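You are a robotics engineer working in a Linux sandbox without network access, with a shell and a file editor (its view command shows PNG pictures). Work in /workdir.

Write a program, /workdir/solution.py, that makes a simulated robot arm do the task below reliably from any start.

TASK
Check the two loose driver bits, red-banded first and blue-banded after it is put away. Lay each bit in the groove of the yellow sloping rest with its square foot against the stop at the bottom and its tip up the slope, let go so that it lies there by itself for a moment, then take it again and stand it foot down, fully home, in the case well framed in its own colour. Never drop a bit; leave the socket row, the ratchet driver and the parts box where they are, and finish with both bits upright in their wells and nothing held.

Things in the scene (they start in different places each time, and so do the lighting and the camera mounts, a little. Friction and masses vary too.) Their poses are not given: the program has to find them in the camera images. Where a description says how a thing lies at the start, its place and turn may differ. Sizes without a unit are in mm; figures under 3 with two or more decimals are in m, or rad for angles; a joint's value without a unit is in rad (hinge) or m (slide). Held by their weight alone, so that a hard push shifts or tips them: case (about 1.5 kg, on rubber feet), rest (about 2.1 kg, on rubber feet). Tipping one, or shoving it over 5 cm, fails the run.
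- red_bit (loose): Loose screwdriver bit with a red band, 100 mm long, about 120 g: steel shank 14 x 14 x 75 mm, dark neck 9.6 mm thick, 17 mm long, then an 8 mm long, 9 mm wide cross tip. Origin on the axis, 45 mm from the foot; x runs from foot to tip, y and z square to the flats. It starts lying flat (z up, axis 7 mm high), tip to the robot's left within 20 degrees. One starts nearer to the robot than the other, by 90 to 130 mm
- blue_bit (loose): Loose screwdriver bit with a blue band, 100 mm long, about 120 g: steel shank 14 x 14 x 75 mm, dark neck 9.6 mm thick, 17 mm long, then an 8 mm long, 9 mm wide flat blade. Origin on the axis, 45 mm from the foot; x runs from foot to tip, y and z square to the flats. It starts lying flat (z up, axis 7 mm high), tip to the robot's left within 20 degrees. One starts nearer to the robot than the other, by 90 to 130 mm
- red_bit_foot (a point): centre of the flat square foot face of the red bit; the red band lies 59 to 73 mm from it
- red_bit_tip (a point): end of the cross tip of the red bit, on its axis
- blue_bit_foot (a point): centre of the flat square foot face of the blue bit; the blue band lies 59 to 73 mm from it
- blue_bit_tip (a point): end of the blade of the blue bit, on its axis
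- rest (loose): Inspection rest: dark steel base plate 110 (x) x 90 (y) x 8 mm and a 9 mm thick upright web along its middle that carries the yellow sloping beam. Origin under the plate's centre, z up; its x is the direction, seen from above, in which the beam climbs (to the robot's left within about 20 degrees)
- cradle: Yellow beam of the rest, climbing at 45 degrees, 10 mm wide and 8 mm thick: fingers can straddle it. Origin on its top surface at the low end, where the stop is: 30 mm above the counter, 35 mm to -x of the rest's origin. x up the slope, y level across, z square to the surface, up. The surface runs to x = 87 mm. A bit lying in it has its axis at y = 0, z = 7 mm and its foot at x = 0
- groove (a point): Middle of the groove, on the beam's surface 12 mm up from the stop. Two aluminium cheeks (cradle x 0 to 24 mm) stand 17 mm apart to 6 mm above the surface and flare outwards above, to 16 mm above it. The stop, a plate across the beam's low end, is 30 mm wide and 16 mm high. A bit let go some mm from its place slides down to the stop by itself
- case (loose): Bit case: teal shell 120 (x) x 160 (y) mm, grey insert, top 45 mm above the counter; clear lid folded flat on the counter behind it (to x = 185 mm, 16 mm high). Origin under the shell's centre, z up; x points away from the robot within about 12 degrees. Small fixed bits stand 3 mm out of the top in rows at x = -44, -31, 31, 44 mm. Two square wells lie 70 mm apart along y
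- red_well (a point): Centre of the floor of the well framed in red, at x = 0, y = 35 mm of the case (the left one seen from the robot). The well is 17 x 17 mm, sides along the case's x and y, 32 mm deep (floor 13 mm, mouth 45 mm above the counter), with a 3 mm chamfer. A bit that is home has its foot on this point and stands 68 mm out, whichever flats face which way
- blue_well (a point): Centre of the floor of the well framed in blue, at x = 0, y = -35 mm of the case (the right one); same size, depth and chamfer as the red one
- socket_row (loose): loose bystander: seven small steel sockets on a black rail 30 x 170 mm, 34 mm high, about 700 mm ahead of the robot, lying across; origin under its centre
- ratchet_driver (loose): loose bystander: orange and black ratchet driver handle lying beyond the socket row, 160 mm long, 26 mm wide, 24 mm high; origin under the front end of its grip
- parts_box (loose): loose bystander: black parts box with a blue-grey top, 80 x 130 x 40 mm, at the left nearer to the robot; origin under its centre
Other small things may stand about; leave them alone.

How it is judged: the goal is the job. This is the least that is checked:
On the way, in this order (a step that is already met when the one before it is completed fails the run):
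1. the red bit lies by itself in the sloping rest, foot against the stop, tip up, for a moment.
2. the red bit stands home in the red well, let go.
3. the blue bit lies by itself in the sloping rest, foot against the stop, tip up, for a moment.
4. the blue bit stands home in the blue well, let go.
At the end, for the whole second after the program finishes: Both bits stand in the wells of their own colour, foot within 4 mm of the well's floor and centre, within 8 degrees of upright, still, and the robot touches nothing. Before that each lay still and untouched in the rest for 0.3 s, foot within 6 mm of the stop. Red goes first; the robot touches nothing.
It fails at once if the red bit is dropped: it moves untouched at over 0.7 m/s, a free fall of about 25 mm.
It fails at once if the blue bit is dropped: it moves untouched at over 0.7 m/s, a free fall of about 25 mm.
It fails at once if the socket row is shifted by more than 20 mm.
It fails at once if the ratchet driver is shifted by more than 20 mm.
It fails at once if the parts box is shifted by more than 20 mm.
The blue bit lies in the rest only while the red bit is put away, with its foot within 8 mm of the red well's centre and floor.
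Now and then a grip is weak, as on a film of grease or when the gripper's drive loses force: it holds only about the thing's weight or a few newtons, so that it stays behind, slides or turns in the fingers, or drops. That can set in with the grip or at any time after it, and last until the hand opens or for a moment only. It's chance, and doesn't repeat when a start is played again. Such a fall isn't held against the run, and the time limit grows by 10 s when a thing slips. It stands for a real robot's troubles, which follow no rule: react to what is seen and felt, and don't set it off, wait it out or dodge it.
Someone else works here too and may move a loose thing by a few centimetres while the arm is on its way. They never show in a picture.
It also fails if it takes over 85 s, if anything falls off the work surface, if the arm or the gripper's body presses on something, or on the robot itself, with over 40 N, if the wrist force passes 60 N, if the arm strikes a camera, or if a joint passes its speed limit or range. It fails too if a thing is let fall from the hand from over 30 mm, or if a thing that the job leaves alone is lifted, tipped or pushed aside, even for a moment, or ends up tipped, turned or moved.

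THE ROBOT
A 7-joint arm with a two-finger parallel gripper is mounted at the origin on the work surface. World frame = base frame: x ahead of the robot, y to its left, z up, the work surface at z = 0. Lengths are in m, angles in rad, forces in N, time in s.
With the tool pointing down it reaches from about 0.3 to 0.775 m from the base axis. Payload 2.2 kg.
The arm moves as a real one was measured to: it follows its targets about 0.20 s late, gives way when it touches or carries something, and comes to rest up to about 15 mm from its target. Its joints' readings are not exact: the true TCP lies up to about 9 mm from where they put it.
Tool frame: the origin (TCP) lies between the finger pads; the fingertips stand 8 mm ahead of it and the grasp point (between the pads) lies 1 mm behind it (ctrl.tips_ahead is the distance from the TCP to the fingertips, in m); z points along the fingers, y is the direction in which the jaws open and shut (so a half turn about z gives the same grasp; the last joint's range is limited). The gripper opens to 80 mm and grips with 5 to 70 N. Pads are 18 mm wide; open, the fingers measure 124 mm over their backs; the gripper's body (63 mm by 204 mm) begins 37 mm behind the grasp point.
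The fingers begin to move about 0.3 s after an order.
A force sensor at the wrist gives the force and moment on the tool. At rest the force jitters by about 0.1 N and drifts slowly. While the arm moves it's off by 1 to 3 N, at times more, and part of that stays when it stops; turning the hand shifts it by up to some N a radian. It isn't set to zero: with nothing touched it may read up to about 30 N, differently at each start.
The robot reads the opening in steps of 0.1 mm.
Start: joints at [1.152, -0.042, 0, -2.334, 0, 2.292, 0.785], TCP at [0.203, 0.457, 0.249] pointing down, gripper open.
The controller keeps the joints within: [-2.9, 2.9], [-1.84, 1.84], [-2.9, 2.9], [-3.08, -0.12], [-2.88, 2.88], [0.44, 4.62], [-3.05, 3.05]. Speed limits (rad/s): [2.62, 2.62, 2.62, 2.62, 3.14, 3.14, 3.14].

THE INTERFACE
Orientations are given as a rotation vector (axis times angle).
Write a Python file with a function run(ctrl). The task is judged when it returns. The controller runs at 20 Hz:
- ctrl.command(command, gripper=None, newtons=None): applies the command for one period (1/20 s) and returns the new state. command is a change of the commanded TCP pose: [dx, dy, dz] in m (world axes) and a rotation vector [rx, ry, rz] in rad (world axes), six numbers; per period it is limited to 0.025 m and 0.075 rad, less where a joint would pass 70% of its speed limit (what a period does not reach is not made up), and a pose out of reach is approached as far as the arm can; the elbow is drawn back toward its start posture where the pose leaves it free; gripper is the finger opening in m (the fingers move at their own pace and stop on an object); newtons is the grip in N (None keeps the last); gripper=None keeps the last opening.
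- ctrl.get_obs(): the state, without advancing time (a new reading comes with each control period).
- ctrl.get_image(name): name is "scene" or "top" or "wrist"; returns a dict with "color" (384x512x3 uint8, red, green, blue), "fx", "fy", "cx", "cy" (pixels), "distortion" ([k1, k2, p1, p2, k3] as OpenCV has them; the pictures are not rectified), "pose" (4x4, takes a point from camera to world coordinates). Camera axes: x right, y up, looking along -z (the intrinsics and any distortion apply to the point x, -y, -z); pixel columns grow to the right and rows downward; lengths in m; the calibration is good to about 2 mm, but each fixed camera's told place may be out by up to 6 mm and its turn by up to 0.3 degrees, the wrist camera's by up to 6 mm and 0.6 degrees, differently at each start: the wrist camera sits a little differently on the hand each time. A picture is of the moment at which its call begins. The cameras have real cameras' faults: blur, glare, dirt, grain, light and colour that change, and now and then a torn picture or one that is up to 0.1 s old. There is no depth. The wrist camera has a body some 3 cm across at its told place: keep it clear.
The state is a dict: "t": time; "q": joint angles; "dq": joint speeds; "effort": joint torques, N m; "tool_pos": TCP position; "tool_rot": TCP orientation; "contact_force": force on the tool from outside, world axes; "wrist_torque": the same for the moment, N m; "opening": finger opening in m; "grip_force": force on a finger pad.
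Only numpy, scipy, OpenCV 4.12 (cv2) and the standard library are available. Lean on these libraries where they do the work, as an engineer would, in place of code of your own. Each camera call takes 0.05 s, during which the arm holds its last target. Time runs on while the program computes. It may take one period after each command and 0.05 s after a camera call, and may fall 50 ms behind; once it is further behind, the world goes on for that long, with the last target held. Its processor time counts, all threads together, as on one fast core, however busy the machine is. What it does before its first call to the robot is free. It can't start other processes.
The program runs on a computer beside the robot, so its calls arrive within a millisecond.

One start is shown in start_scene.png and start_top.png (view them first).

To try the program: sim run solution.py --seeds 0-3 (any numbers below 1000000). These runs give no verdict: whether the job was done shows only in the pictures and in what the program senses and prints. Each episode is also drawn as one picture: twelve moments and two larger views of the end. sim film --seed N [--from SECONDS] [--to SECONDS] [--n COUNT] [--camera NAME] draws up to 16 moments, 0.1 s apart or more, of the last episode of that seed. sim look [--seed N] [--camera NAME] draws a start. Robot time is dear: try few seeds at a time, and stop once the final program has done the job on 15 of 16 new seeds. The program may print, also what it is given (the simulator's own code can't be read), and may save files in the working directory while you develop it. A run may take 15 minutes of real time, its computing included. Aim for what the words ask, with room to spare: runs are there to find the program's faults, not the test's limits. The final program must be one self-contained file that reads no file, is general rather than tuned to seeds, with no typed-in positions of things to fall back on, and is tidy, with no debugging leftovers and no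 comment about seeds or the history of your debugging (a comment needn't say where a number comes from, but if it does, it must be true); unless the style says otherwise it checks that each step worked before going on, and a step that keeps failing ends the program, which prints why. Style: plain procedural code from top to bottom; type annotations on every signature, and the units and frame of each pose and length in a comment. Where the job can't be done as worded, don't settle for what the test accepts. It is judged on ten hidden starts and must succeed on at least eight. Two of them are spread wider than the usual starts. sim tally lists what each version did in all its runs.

View /workdir/start_scene.png

View /workdir/start_top.png

```bash
cd /workdir; ls -la; sim --help; sim run --help; sim look --help; sim film --help; nproc; python3 -V
```

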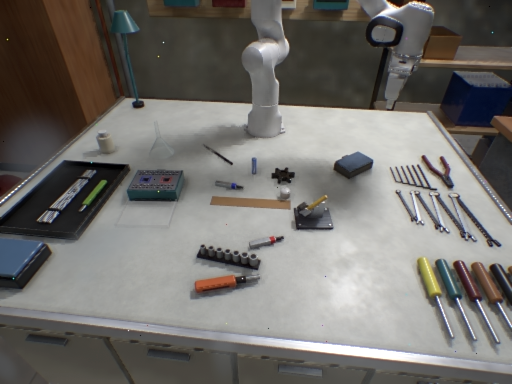

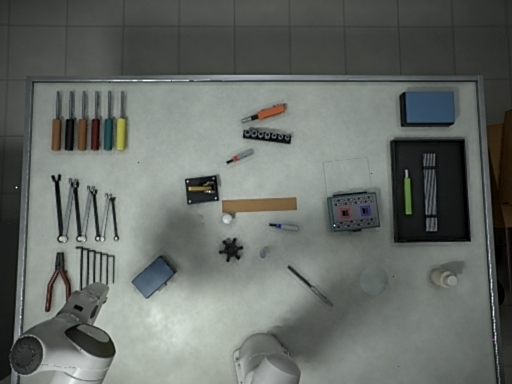

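```text
total 484
drwxr-xr-x  3 agent agent   4096 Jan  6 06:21 .
drwxr-xr-x 23 root  root    4096 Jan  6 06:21 ..
drwxr-xr-x  2 agent agent   4096 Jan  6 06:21 pics
-rw-r--r--  1 agent agent 242704 Jan  1  1970 start_scene.png
-rw-r--r--  1 agent agent 236510 Jan  1  1970 start_top.png
usage: sim [-h] {run,look,film,tally} ...

positional arguments:
  {run,look,film,tally}

options:
  -h, --help            show this help message and exit
usage: sim run [-h] [--seeds SEEDS] [--film] program

positional arguments:
  program

options:
  -h, --help     show this help message and exit
  --seeds SEEDS
  --film
usage: sim look [-h] [--seed SEED] [--camera CAMERA]

options:
  -h, --help       show this help message and exit
  --seed SEED
  --camera CAMERA
usage: sim film [-h] [--seed SEED] [--from START] [--to STOP] [--n N]
                [--camera CAMERA]

options:
  -h, --help       show this help message and exit
  --seed SEED
  --from START
  --to STOP
  --n N
  --camera CAMERA
4
Python 3.13.15
```

```bash
cd /workdir; mkdir -p d; cat > probe0.py <<'E'
import numpy as np, cv2, pickle, time
from scipy.spatial.transform import Rotation as R
np.set_printoptions(precision=4, suppress=True, linewidth=150)
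def run(ctrl):
    o=ctrl.get_obs(); print(o); print(ctrl.tips_ahead, [a for a in dir(ctrl) if not a.startswith('_')])
    out={}
    for n in ('scene','top','wrist'):
        im=ctrl.get_image(n); out[n]=im
        print(n,{k:v for k,v in im.items() if k!='color'})
    T=np.eye(4);T[:3,:3]=R.from_rotvec(o['tool_rot']).as_matrix();T[:3,3]=o['tool_pos']
    print(np.linalg.inv(T)@out['wrist']['pose'])
    pickle.dump(out,open('d/p0_%d.pkl'%(time.time()*1000%1e9),'wb'))
E
sim run probe0.py --seeds 0; ls d pics; for s in 1 2 3 4 5 6; do sim look --seed $s --camera top; done
```

```text
seed 0: ran (1.55 s, 0.1 s of it while the program computed)
  peaks (forces smoothed over 0.04 s; joint_speed as a share of its limit): {'wrist_N': 0.04, 'joint_speed': 0.0}
  printed:
    {'t': 0.0, 'q': array([ 1.1519, -0.0423,  0.0001, -2.3339, -0.    ,  2.2923,  0.7854]), 'dq': array([-0.003 , -0.0012, -0.0024, -0.0005,  0.0012,  0.005 ,  0.0005]), 'effort': array([ -0.0102, -26.6268,  -0.037 ,  20.6284,   0.4691,   2.231 ,   0.0073]), 'tool_pos': array([0.2034, 0.4569, 0.2496]), 'tool_rot': array([-2.6344, -1.7109, -0.0009]), 'contact_force': array([  5.133 ,   9.813 , -16.4334]), 'wrist_torque': array([ 0.2391, -0.3103, -0.1122]), 'grip_force': 0.0, 'opening': 0.08046}
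    0.008 ['MotionError', 'command', 'get_image', 'get_obs', 'tips_ahead']
    scene {'fx': 313.44800000000004, 'fy': 313.03200000000004, 'cx': 255.484, 'cy': 190.44400000000002, 'distortion': array([-0.0513,  0.063 , -0.0003,  0.0013, -0.0217]), 'pose': array([[-0.1249, -0.6526,  0.7473,  1.2606],
           [ 0.9921, -0.0873,  0.0896,  0.1123],
           [ 0.0068,  0.7526,  0.6584,  0.686 ],
           [ 0.    ,  0.    ,  0.    ,  1.    ]])}
    top {'fx': 348.8213333333333, 'fy': 348.8213333333333, 'cx': 255.5, 'cy': 191.5, 'distortion': array([-0.05,  0.06,  0.  ,  0.  ,  0.  ]), 'pose': array([[-0.0073,  0.9962, -0.087 ,  0.4517],
           [-1.    , -0.0071,  0.0027,  0.0135],
           [ 0.0021,  0.087 ,  0.9962,  1.1928],
           [ 0.    ,  0.    ,  0.    ,  1.    ]])}
    wrist {'fx': 312.512, 'fy': 312.072, 'cx': 253.62800000000001, 'cy': 191.756, 'distortion': array([-0.0545,  0.0637,  0.0004,  0.0006, -0.0215]), 'pose': array([[ 0.9132,  0.379 ,  0.1499,  0.2215],
           [-0.4075,  0.8495,  0.3351,  0.5369],
           [-0.0004, -0.3671,  0.9302,  0.3336],
           [ 0.    ,  0.    ,  0.    ,  1.    ]])}
    [[-0.0009  0.9299  0.3677  0.0804]
     [ 1.      0.0007  0.0007 -0.016 ]
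     [ 0.0004  0.3677 -0.9299 -0.0839]
     [ 0.      0.      0.      1.    ]]
1 run
d:
p0_216535770.pkl

pics:
picture: /workdir/pics/look_1.png
picture: /workdir/pics/look_2.png
picture: /workdir/pics/look_3.png
picture: /workdir/pics/look_4.png
picture: /workdir/pics/look_5.png
picture: /workdir/pics/look_6.png
```

```bash
cd /workdir; python3 -c "
import cv2,numpy as np,pickle,glob
ims=[cv2.imread(f'pics/look_{i}.png') for i in range(1,7)];print(ims[0].shape)
cv2.imwrite('d/m.png',np.vstack([np.hstack(ims[:3]),np.hstack(ims[3:])]))
o=pickle.load(open(glob.glob('d/p0*')[0],'rb'))
cv2.imwrite('d/w.png',np.hstack([cv2.resize(o['wrist']['color'][...,::-1],None,fx=2,fy=2),cv2.resize(o['top']['color'][90:282,150:406,::-1],None,fx=4,fy=4,interpolation=cv2.INTER_CUBIC)]))
"
```

View /workdir/d/m.png

View /workdir/d/w.png

```text
(384, 512, 3)
```

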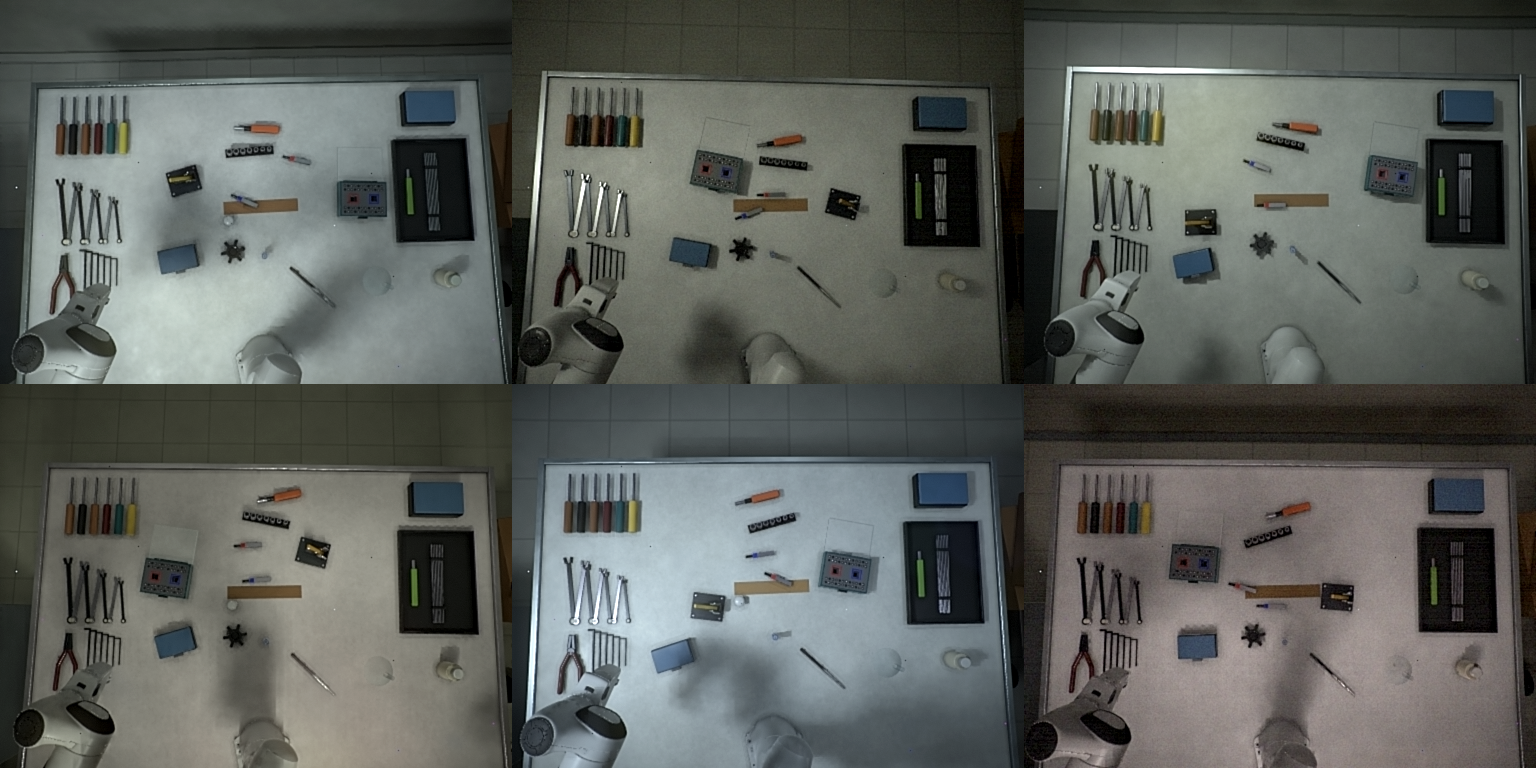

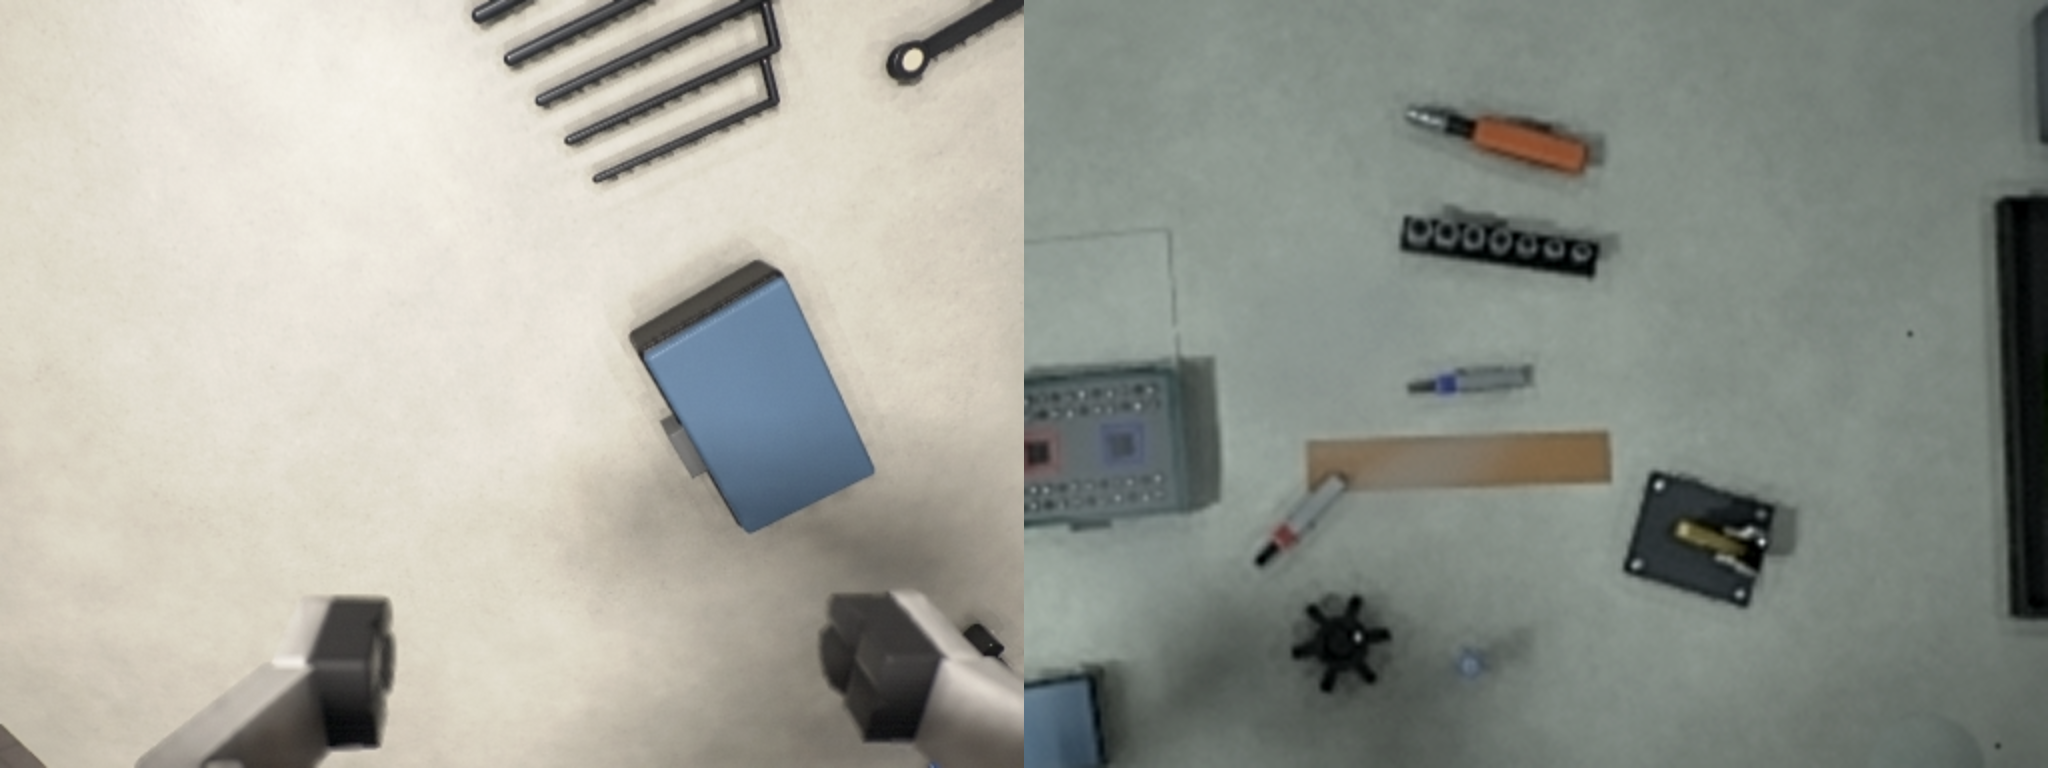

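```bash
cd /workdir; cat > probe1.py <<'E'
import numpy as np, cv2, pickle, time
from scipy.spatial.transform import Rotation as R
np.set_printoptions(precision=4, suppress=True, linewidth=150)
def ray(im,uv,z):
    K=np.array([[im['fx'],0,im['cx']],[0,im['fy'],im['cy']],[0,0,1]])
    x,y=cv2.undistortPoints(np.array([[uv]],float),K,im['distortion'])[0,0]
    d=im['pose'][:3,:3]@[x,-y,-1];o=im['pose'][:3,3]
    return o+d*(z-o[2])/d[2]
def ori(yaw,tilt):
    return R.from_euler('z',yaw)*R.from_euler('y',-np.radians(tilt))*R.from_euler('x',np.pi)
def run(ctrl):
    o=ctrl.get_obs(); S={'p':o['tool_pos'].copy(),'r':R.from_rotvec(o['tool_rot'])}
    log=[];shots=[]
    def step(p,r,g=None):
        o=ctrl.command(np.r_[p-S['p'],(r*S['r'].inv()).as_rotvec()],g);S['p']=p;S['r']=r
        log.append(dict(o,cp=p,cr=r.as_rotvec()));return o
    def go(p,r,g=None,hold=14):
        p0,r0=S['p'],S['r'];dv=(r*r0.inv()).as_rotvec()
        T=max(np.linalg.norm(p-p0)/.35*1.875,np.linalg.norm(dv)/1.2*1.875,.6);n=int(T*20)
        for i in range(1,n+1):
            s=i/n;s=s**3*(10-15*s+6*s*s);step(p0+(p-p0)*s,R.from_rotvec(dv*s)*r0,g)
        for i in range(hold):o=step(p,r,g)
        print(round(o['t'],2),(o['tool_pos']-p)*1000,np.degrees((R.from_rotvec(o['tool_rot'])*r.inv()).as_rotvec()),o['q'],o['contact_force'])
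    def snap(): shots.append((ctrl.get_image('wrist'),ctrl.get_obs()))
    top=ctrl.get_image('top')
    px=lambda u,v:(150+(u-1024)/4,90+v/4)
    red=ray(top,px(1305,515),.007);blue=ray(top,px(1475,380),.007);rest=ray(top,px(1698,538),.008);case=ray(top,px(1080,448),.045)
    print(red,blue,rest,case);Y=np.pi/2;up=lambda z:np.array([0,0,z])
    snap()
    go(case+up(.15),ori(Y,0));snap()
    go(case+up(.11)+[0,.0,0],ori(Y,45),.014);snap()
    go(case+up(.11)+[0,-.06,0],ori(Y,45),.0);snap()
    go(blue+up(.14),ori(Y,0),.04);snap()
    go(blue+up(.06),ori(Y,0),.04);snap()
    go(rest+up(.16),ori(Y-.25,0),.04);snap()
    go(rest+up(.12)+[0,-.03,0],ori(Y-.25,45),.04);snap()
    go(rest+up(.12)+[0,-.03,0],ori(Y-.25,25),.06);snap()
    pickle.dump((log,shots),open('d/p1.pkl','wb'))
E
sim run probe1.py --seeds 0; python3 -c "
import cv2,numpy as np,pickle
l,s=pickle.load(open('d/p1.pkl','rb'))
ims=[cv2.resize(a['color'][...,::-1],None,fx=2,fy=2,interpolation=cv2.INTER_CUBIC) for a,b in s[1:]]
cv2.imwrite('d/m.png',np.vstack([np.hstack(ims[:2]),np.hstack(ims[2:4])]))
cv2.imwrite('d/w.png',np.vstack([np.hstack(ims[4:6]),np.hstack(ims[6:8])]))
"; python3 -c "import matplotlib"
```

View /workdir/d/m.png

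View /workdir/d/w.png

```text
seed 0: ran (16.25 s)
  peaks (forces smoothed over 0.04 s; joint_speed as a share of its limit): {'wrist_N': 1.54, 'joint_speed': 0.6}
  printed:
    [0.4633 0.1305 0.007 ] [ 0.5774 -0.0146  0.007 ] [ 0.4414 -0.2024  0.008 ] [0.5193 0.3129 0.045 ]
    2.65 [-2.7099 -2.956  -1.0488] [-0.2925 -0.9109 -0.5098] [ 0.682   0.3181 -0.1451 -2.0126  0.0453  2.338  -0.2635] [  4.517    9.8526 -16.7566]
    4.6 [-0.5865 -2.2514 -2.6125] [-1.517   0.1536  0.1522] [ 0.1646  0.3869  0.2762 -2.1299  1.1525  2.4937 -1.341 ] [  4.4153   9.5205 -15.5889]
    5.95 [ 7.6585 -0.0194 -5.9744] [-0.1471  0.1223 -0.7017] [ 0.0607  0.3652  0.2585 -2.1686  1.1525  2.4202 -1.424 ] [  4.5988   9.3432 -15.319 ]
    8.15 [-6.5543  1.1325  1.0855] [1.0446 0.6005 0.3593] [ 0.0913  0.3273 -0.1193 -2.1333  0.0878  2.4456 -0.8813] [  4.2203  10.0293 -16.4753]
    9.5 [-3.8939  1.1808 -1.219 ] [0.5487 0.4402 0.3535] [ 0.0462  0.5053 -0.0673 -2.1167  0.0832  2.6117 -0.8765] [  4.1888   9.8923 -16.5045]
    11.6 [ 7.483   0.4497 -4.9455] [ 0.4075 -0.4655 -0.8035] [-0.2673  0.1013 -0.1554 -2.424   0.0442  2.5281 -0.9793] [  4.4182   9.9247 -16.6422]
    13.55 [-2.96    2.6306 -1.1093] [-1.0526  0.5766  0.3181] [-0.728   0.3756  0.0301 -2.156   0.7407  2.0045 -1.7421] [  4.2047   9.8419 -15.3061]
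    14.9 [ 6.0549  0.9096 -3.8087] [ 1.3812 -0.658   0.5465] [-0.6586  0.2931  0.069  -2.252   0.5676  2.2954 -1.5714] [  4.5145   9.617  -15.8494]
seed 0 drawn, picture: /workdir/pics/film_2_0.png
1 run
Traceback (most recent call last):
  File "<string>", line 1, in <module>
    import matplotlib
ModuleNotFoundError: No module named 'matplotlib'
```

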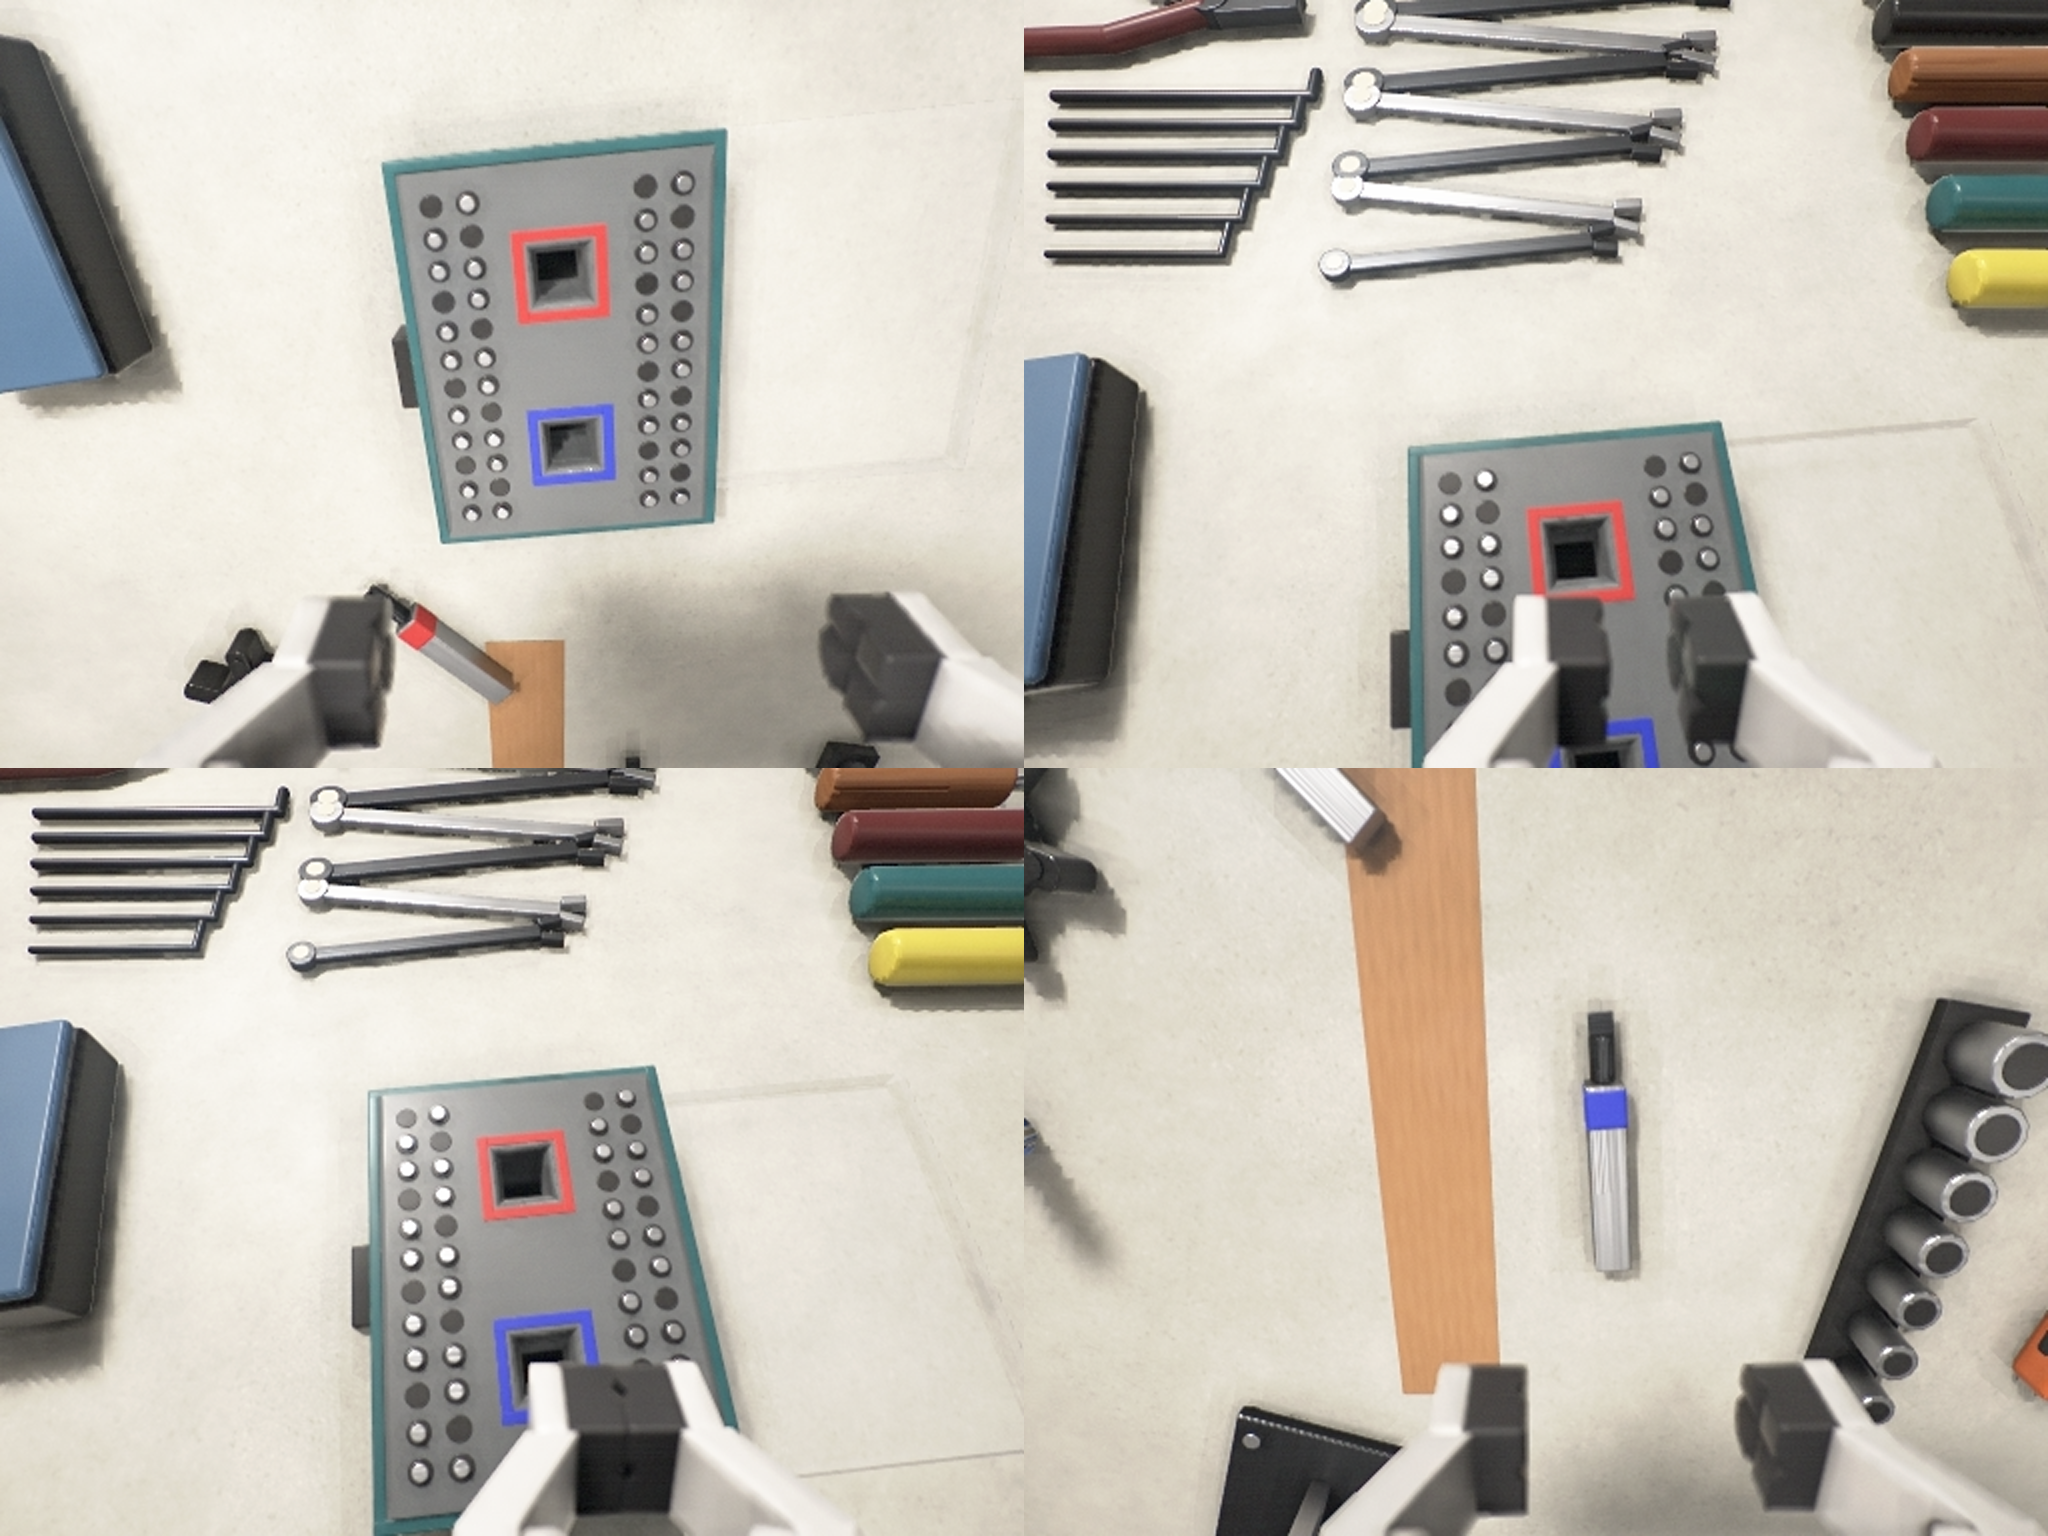

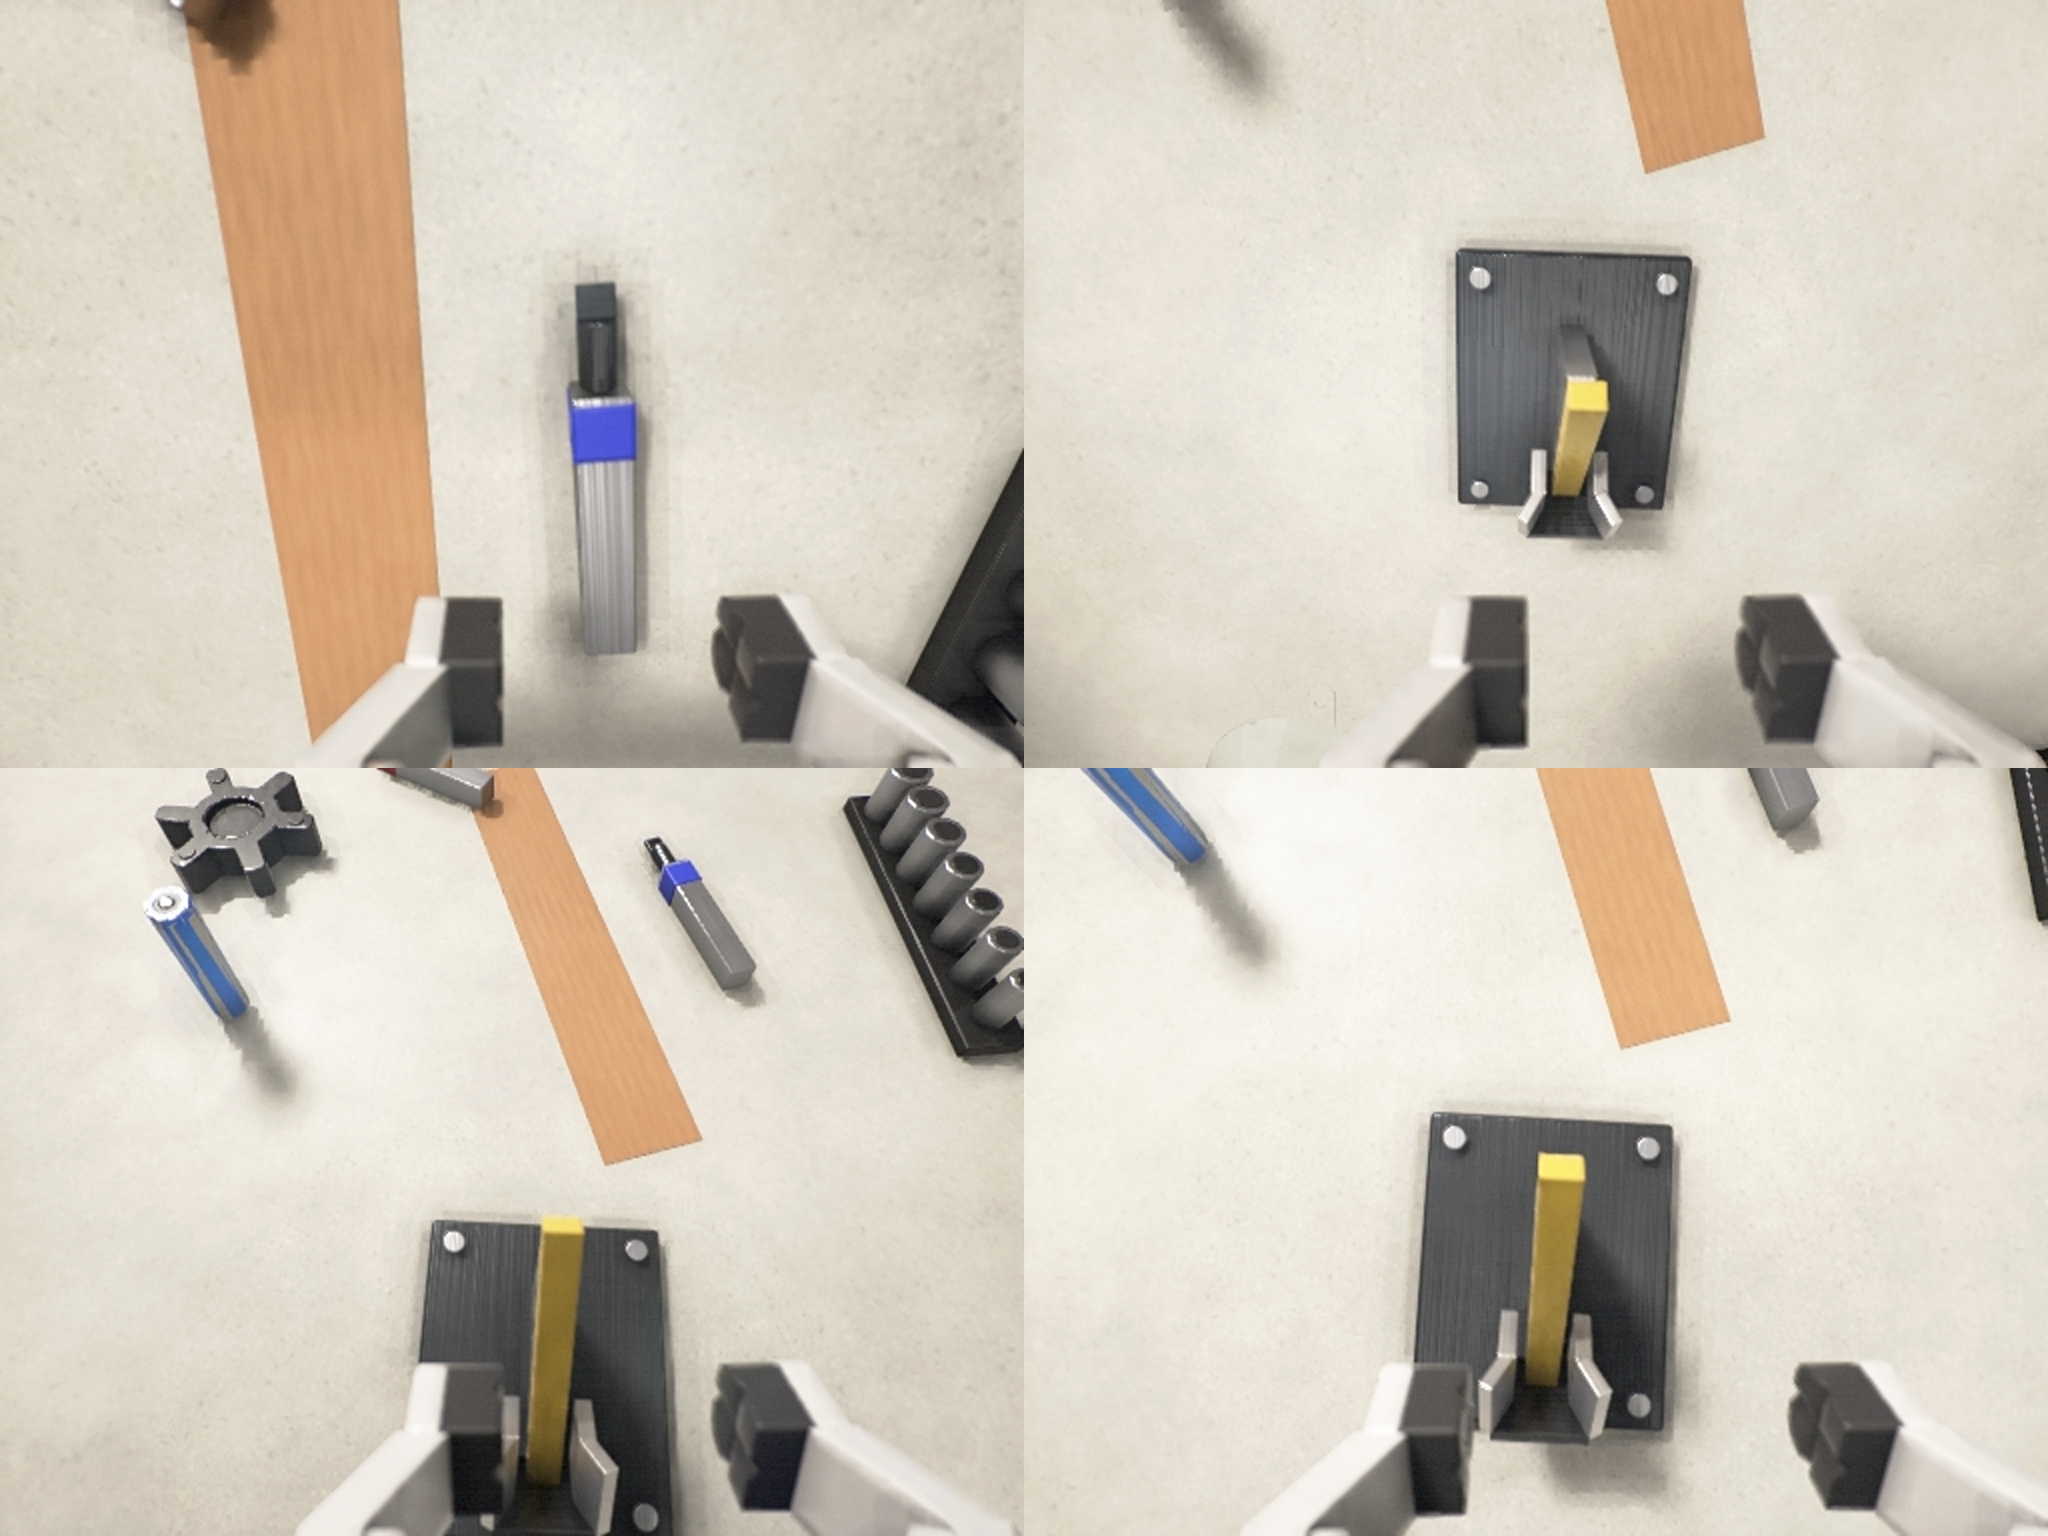

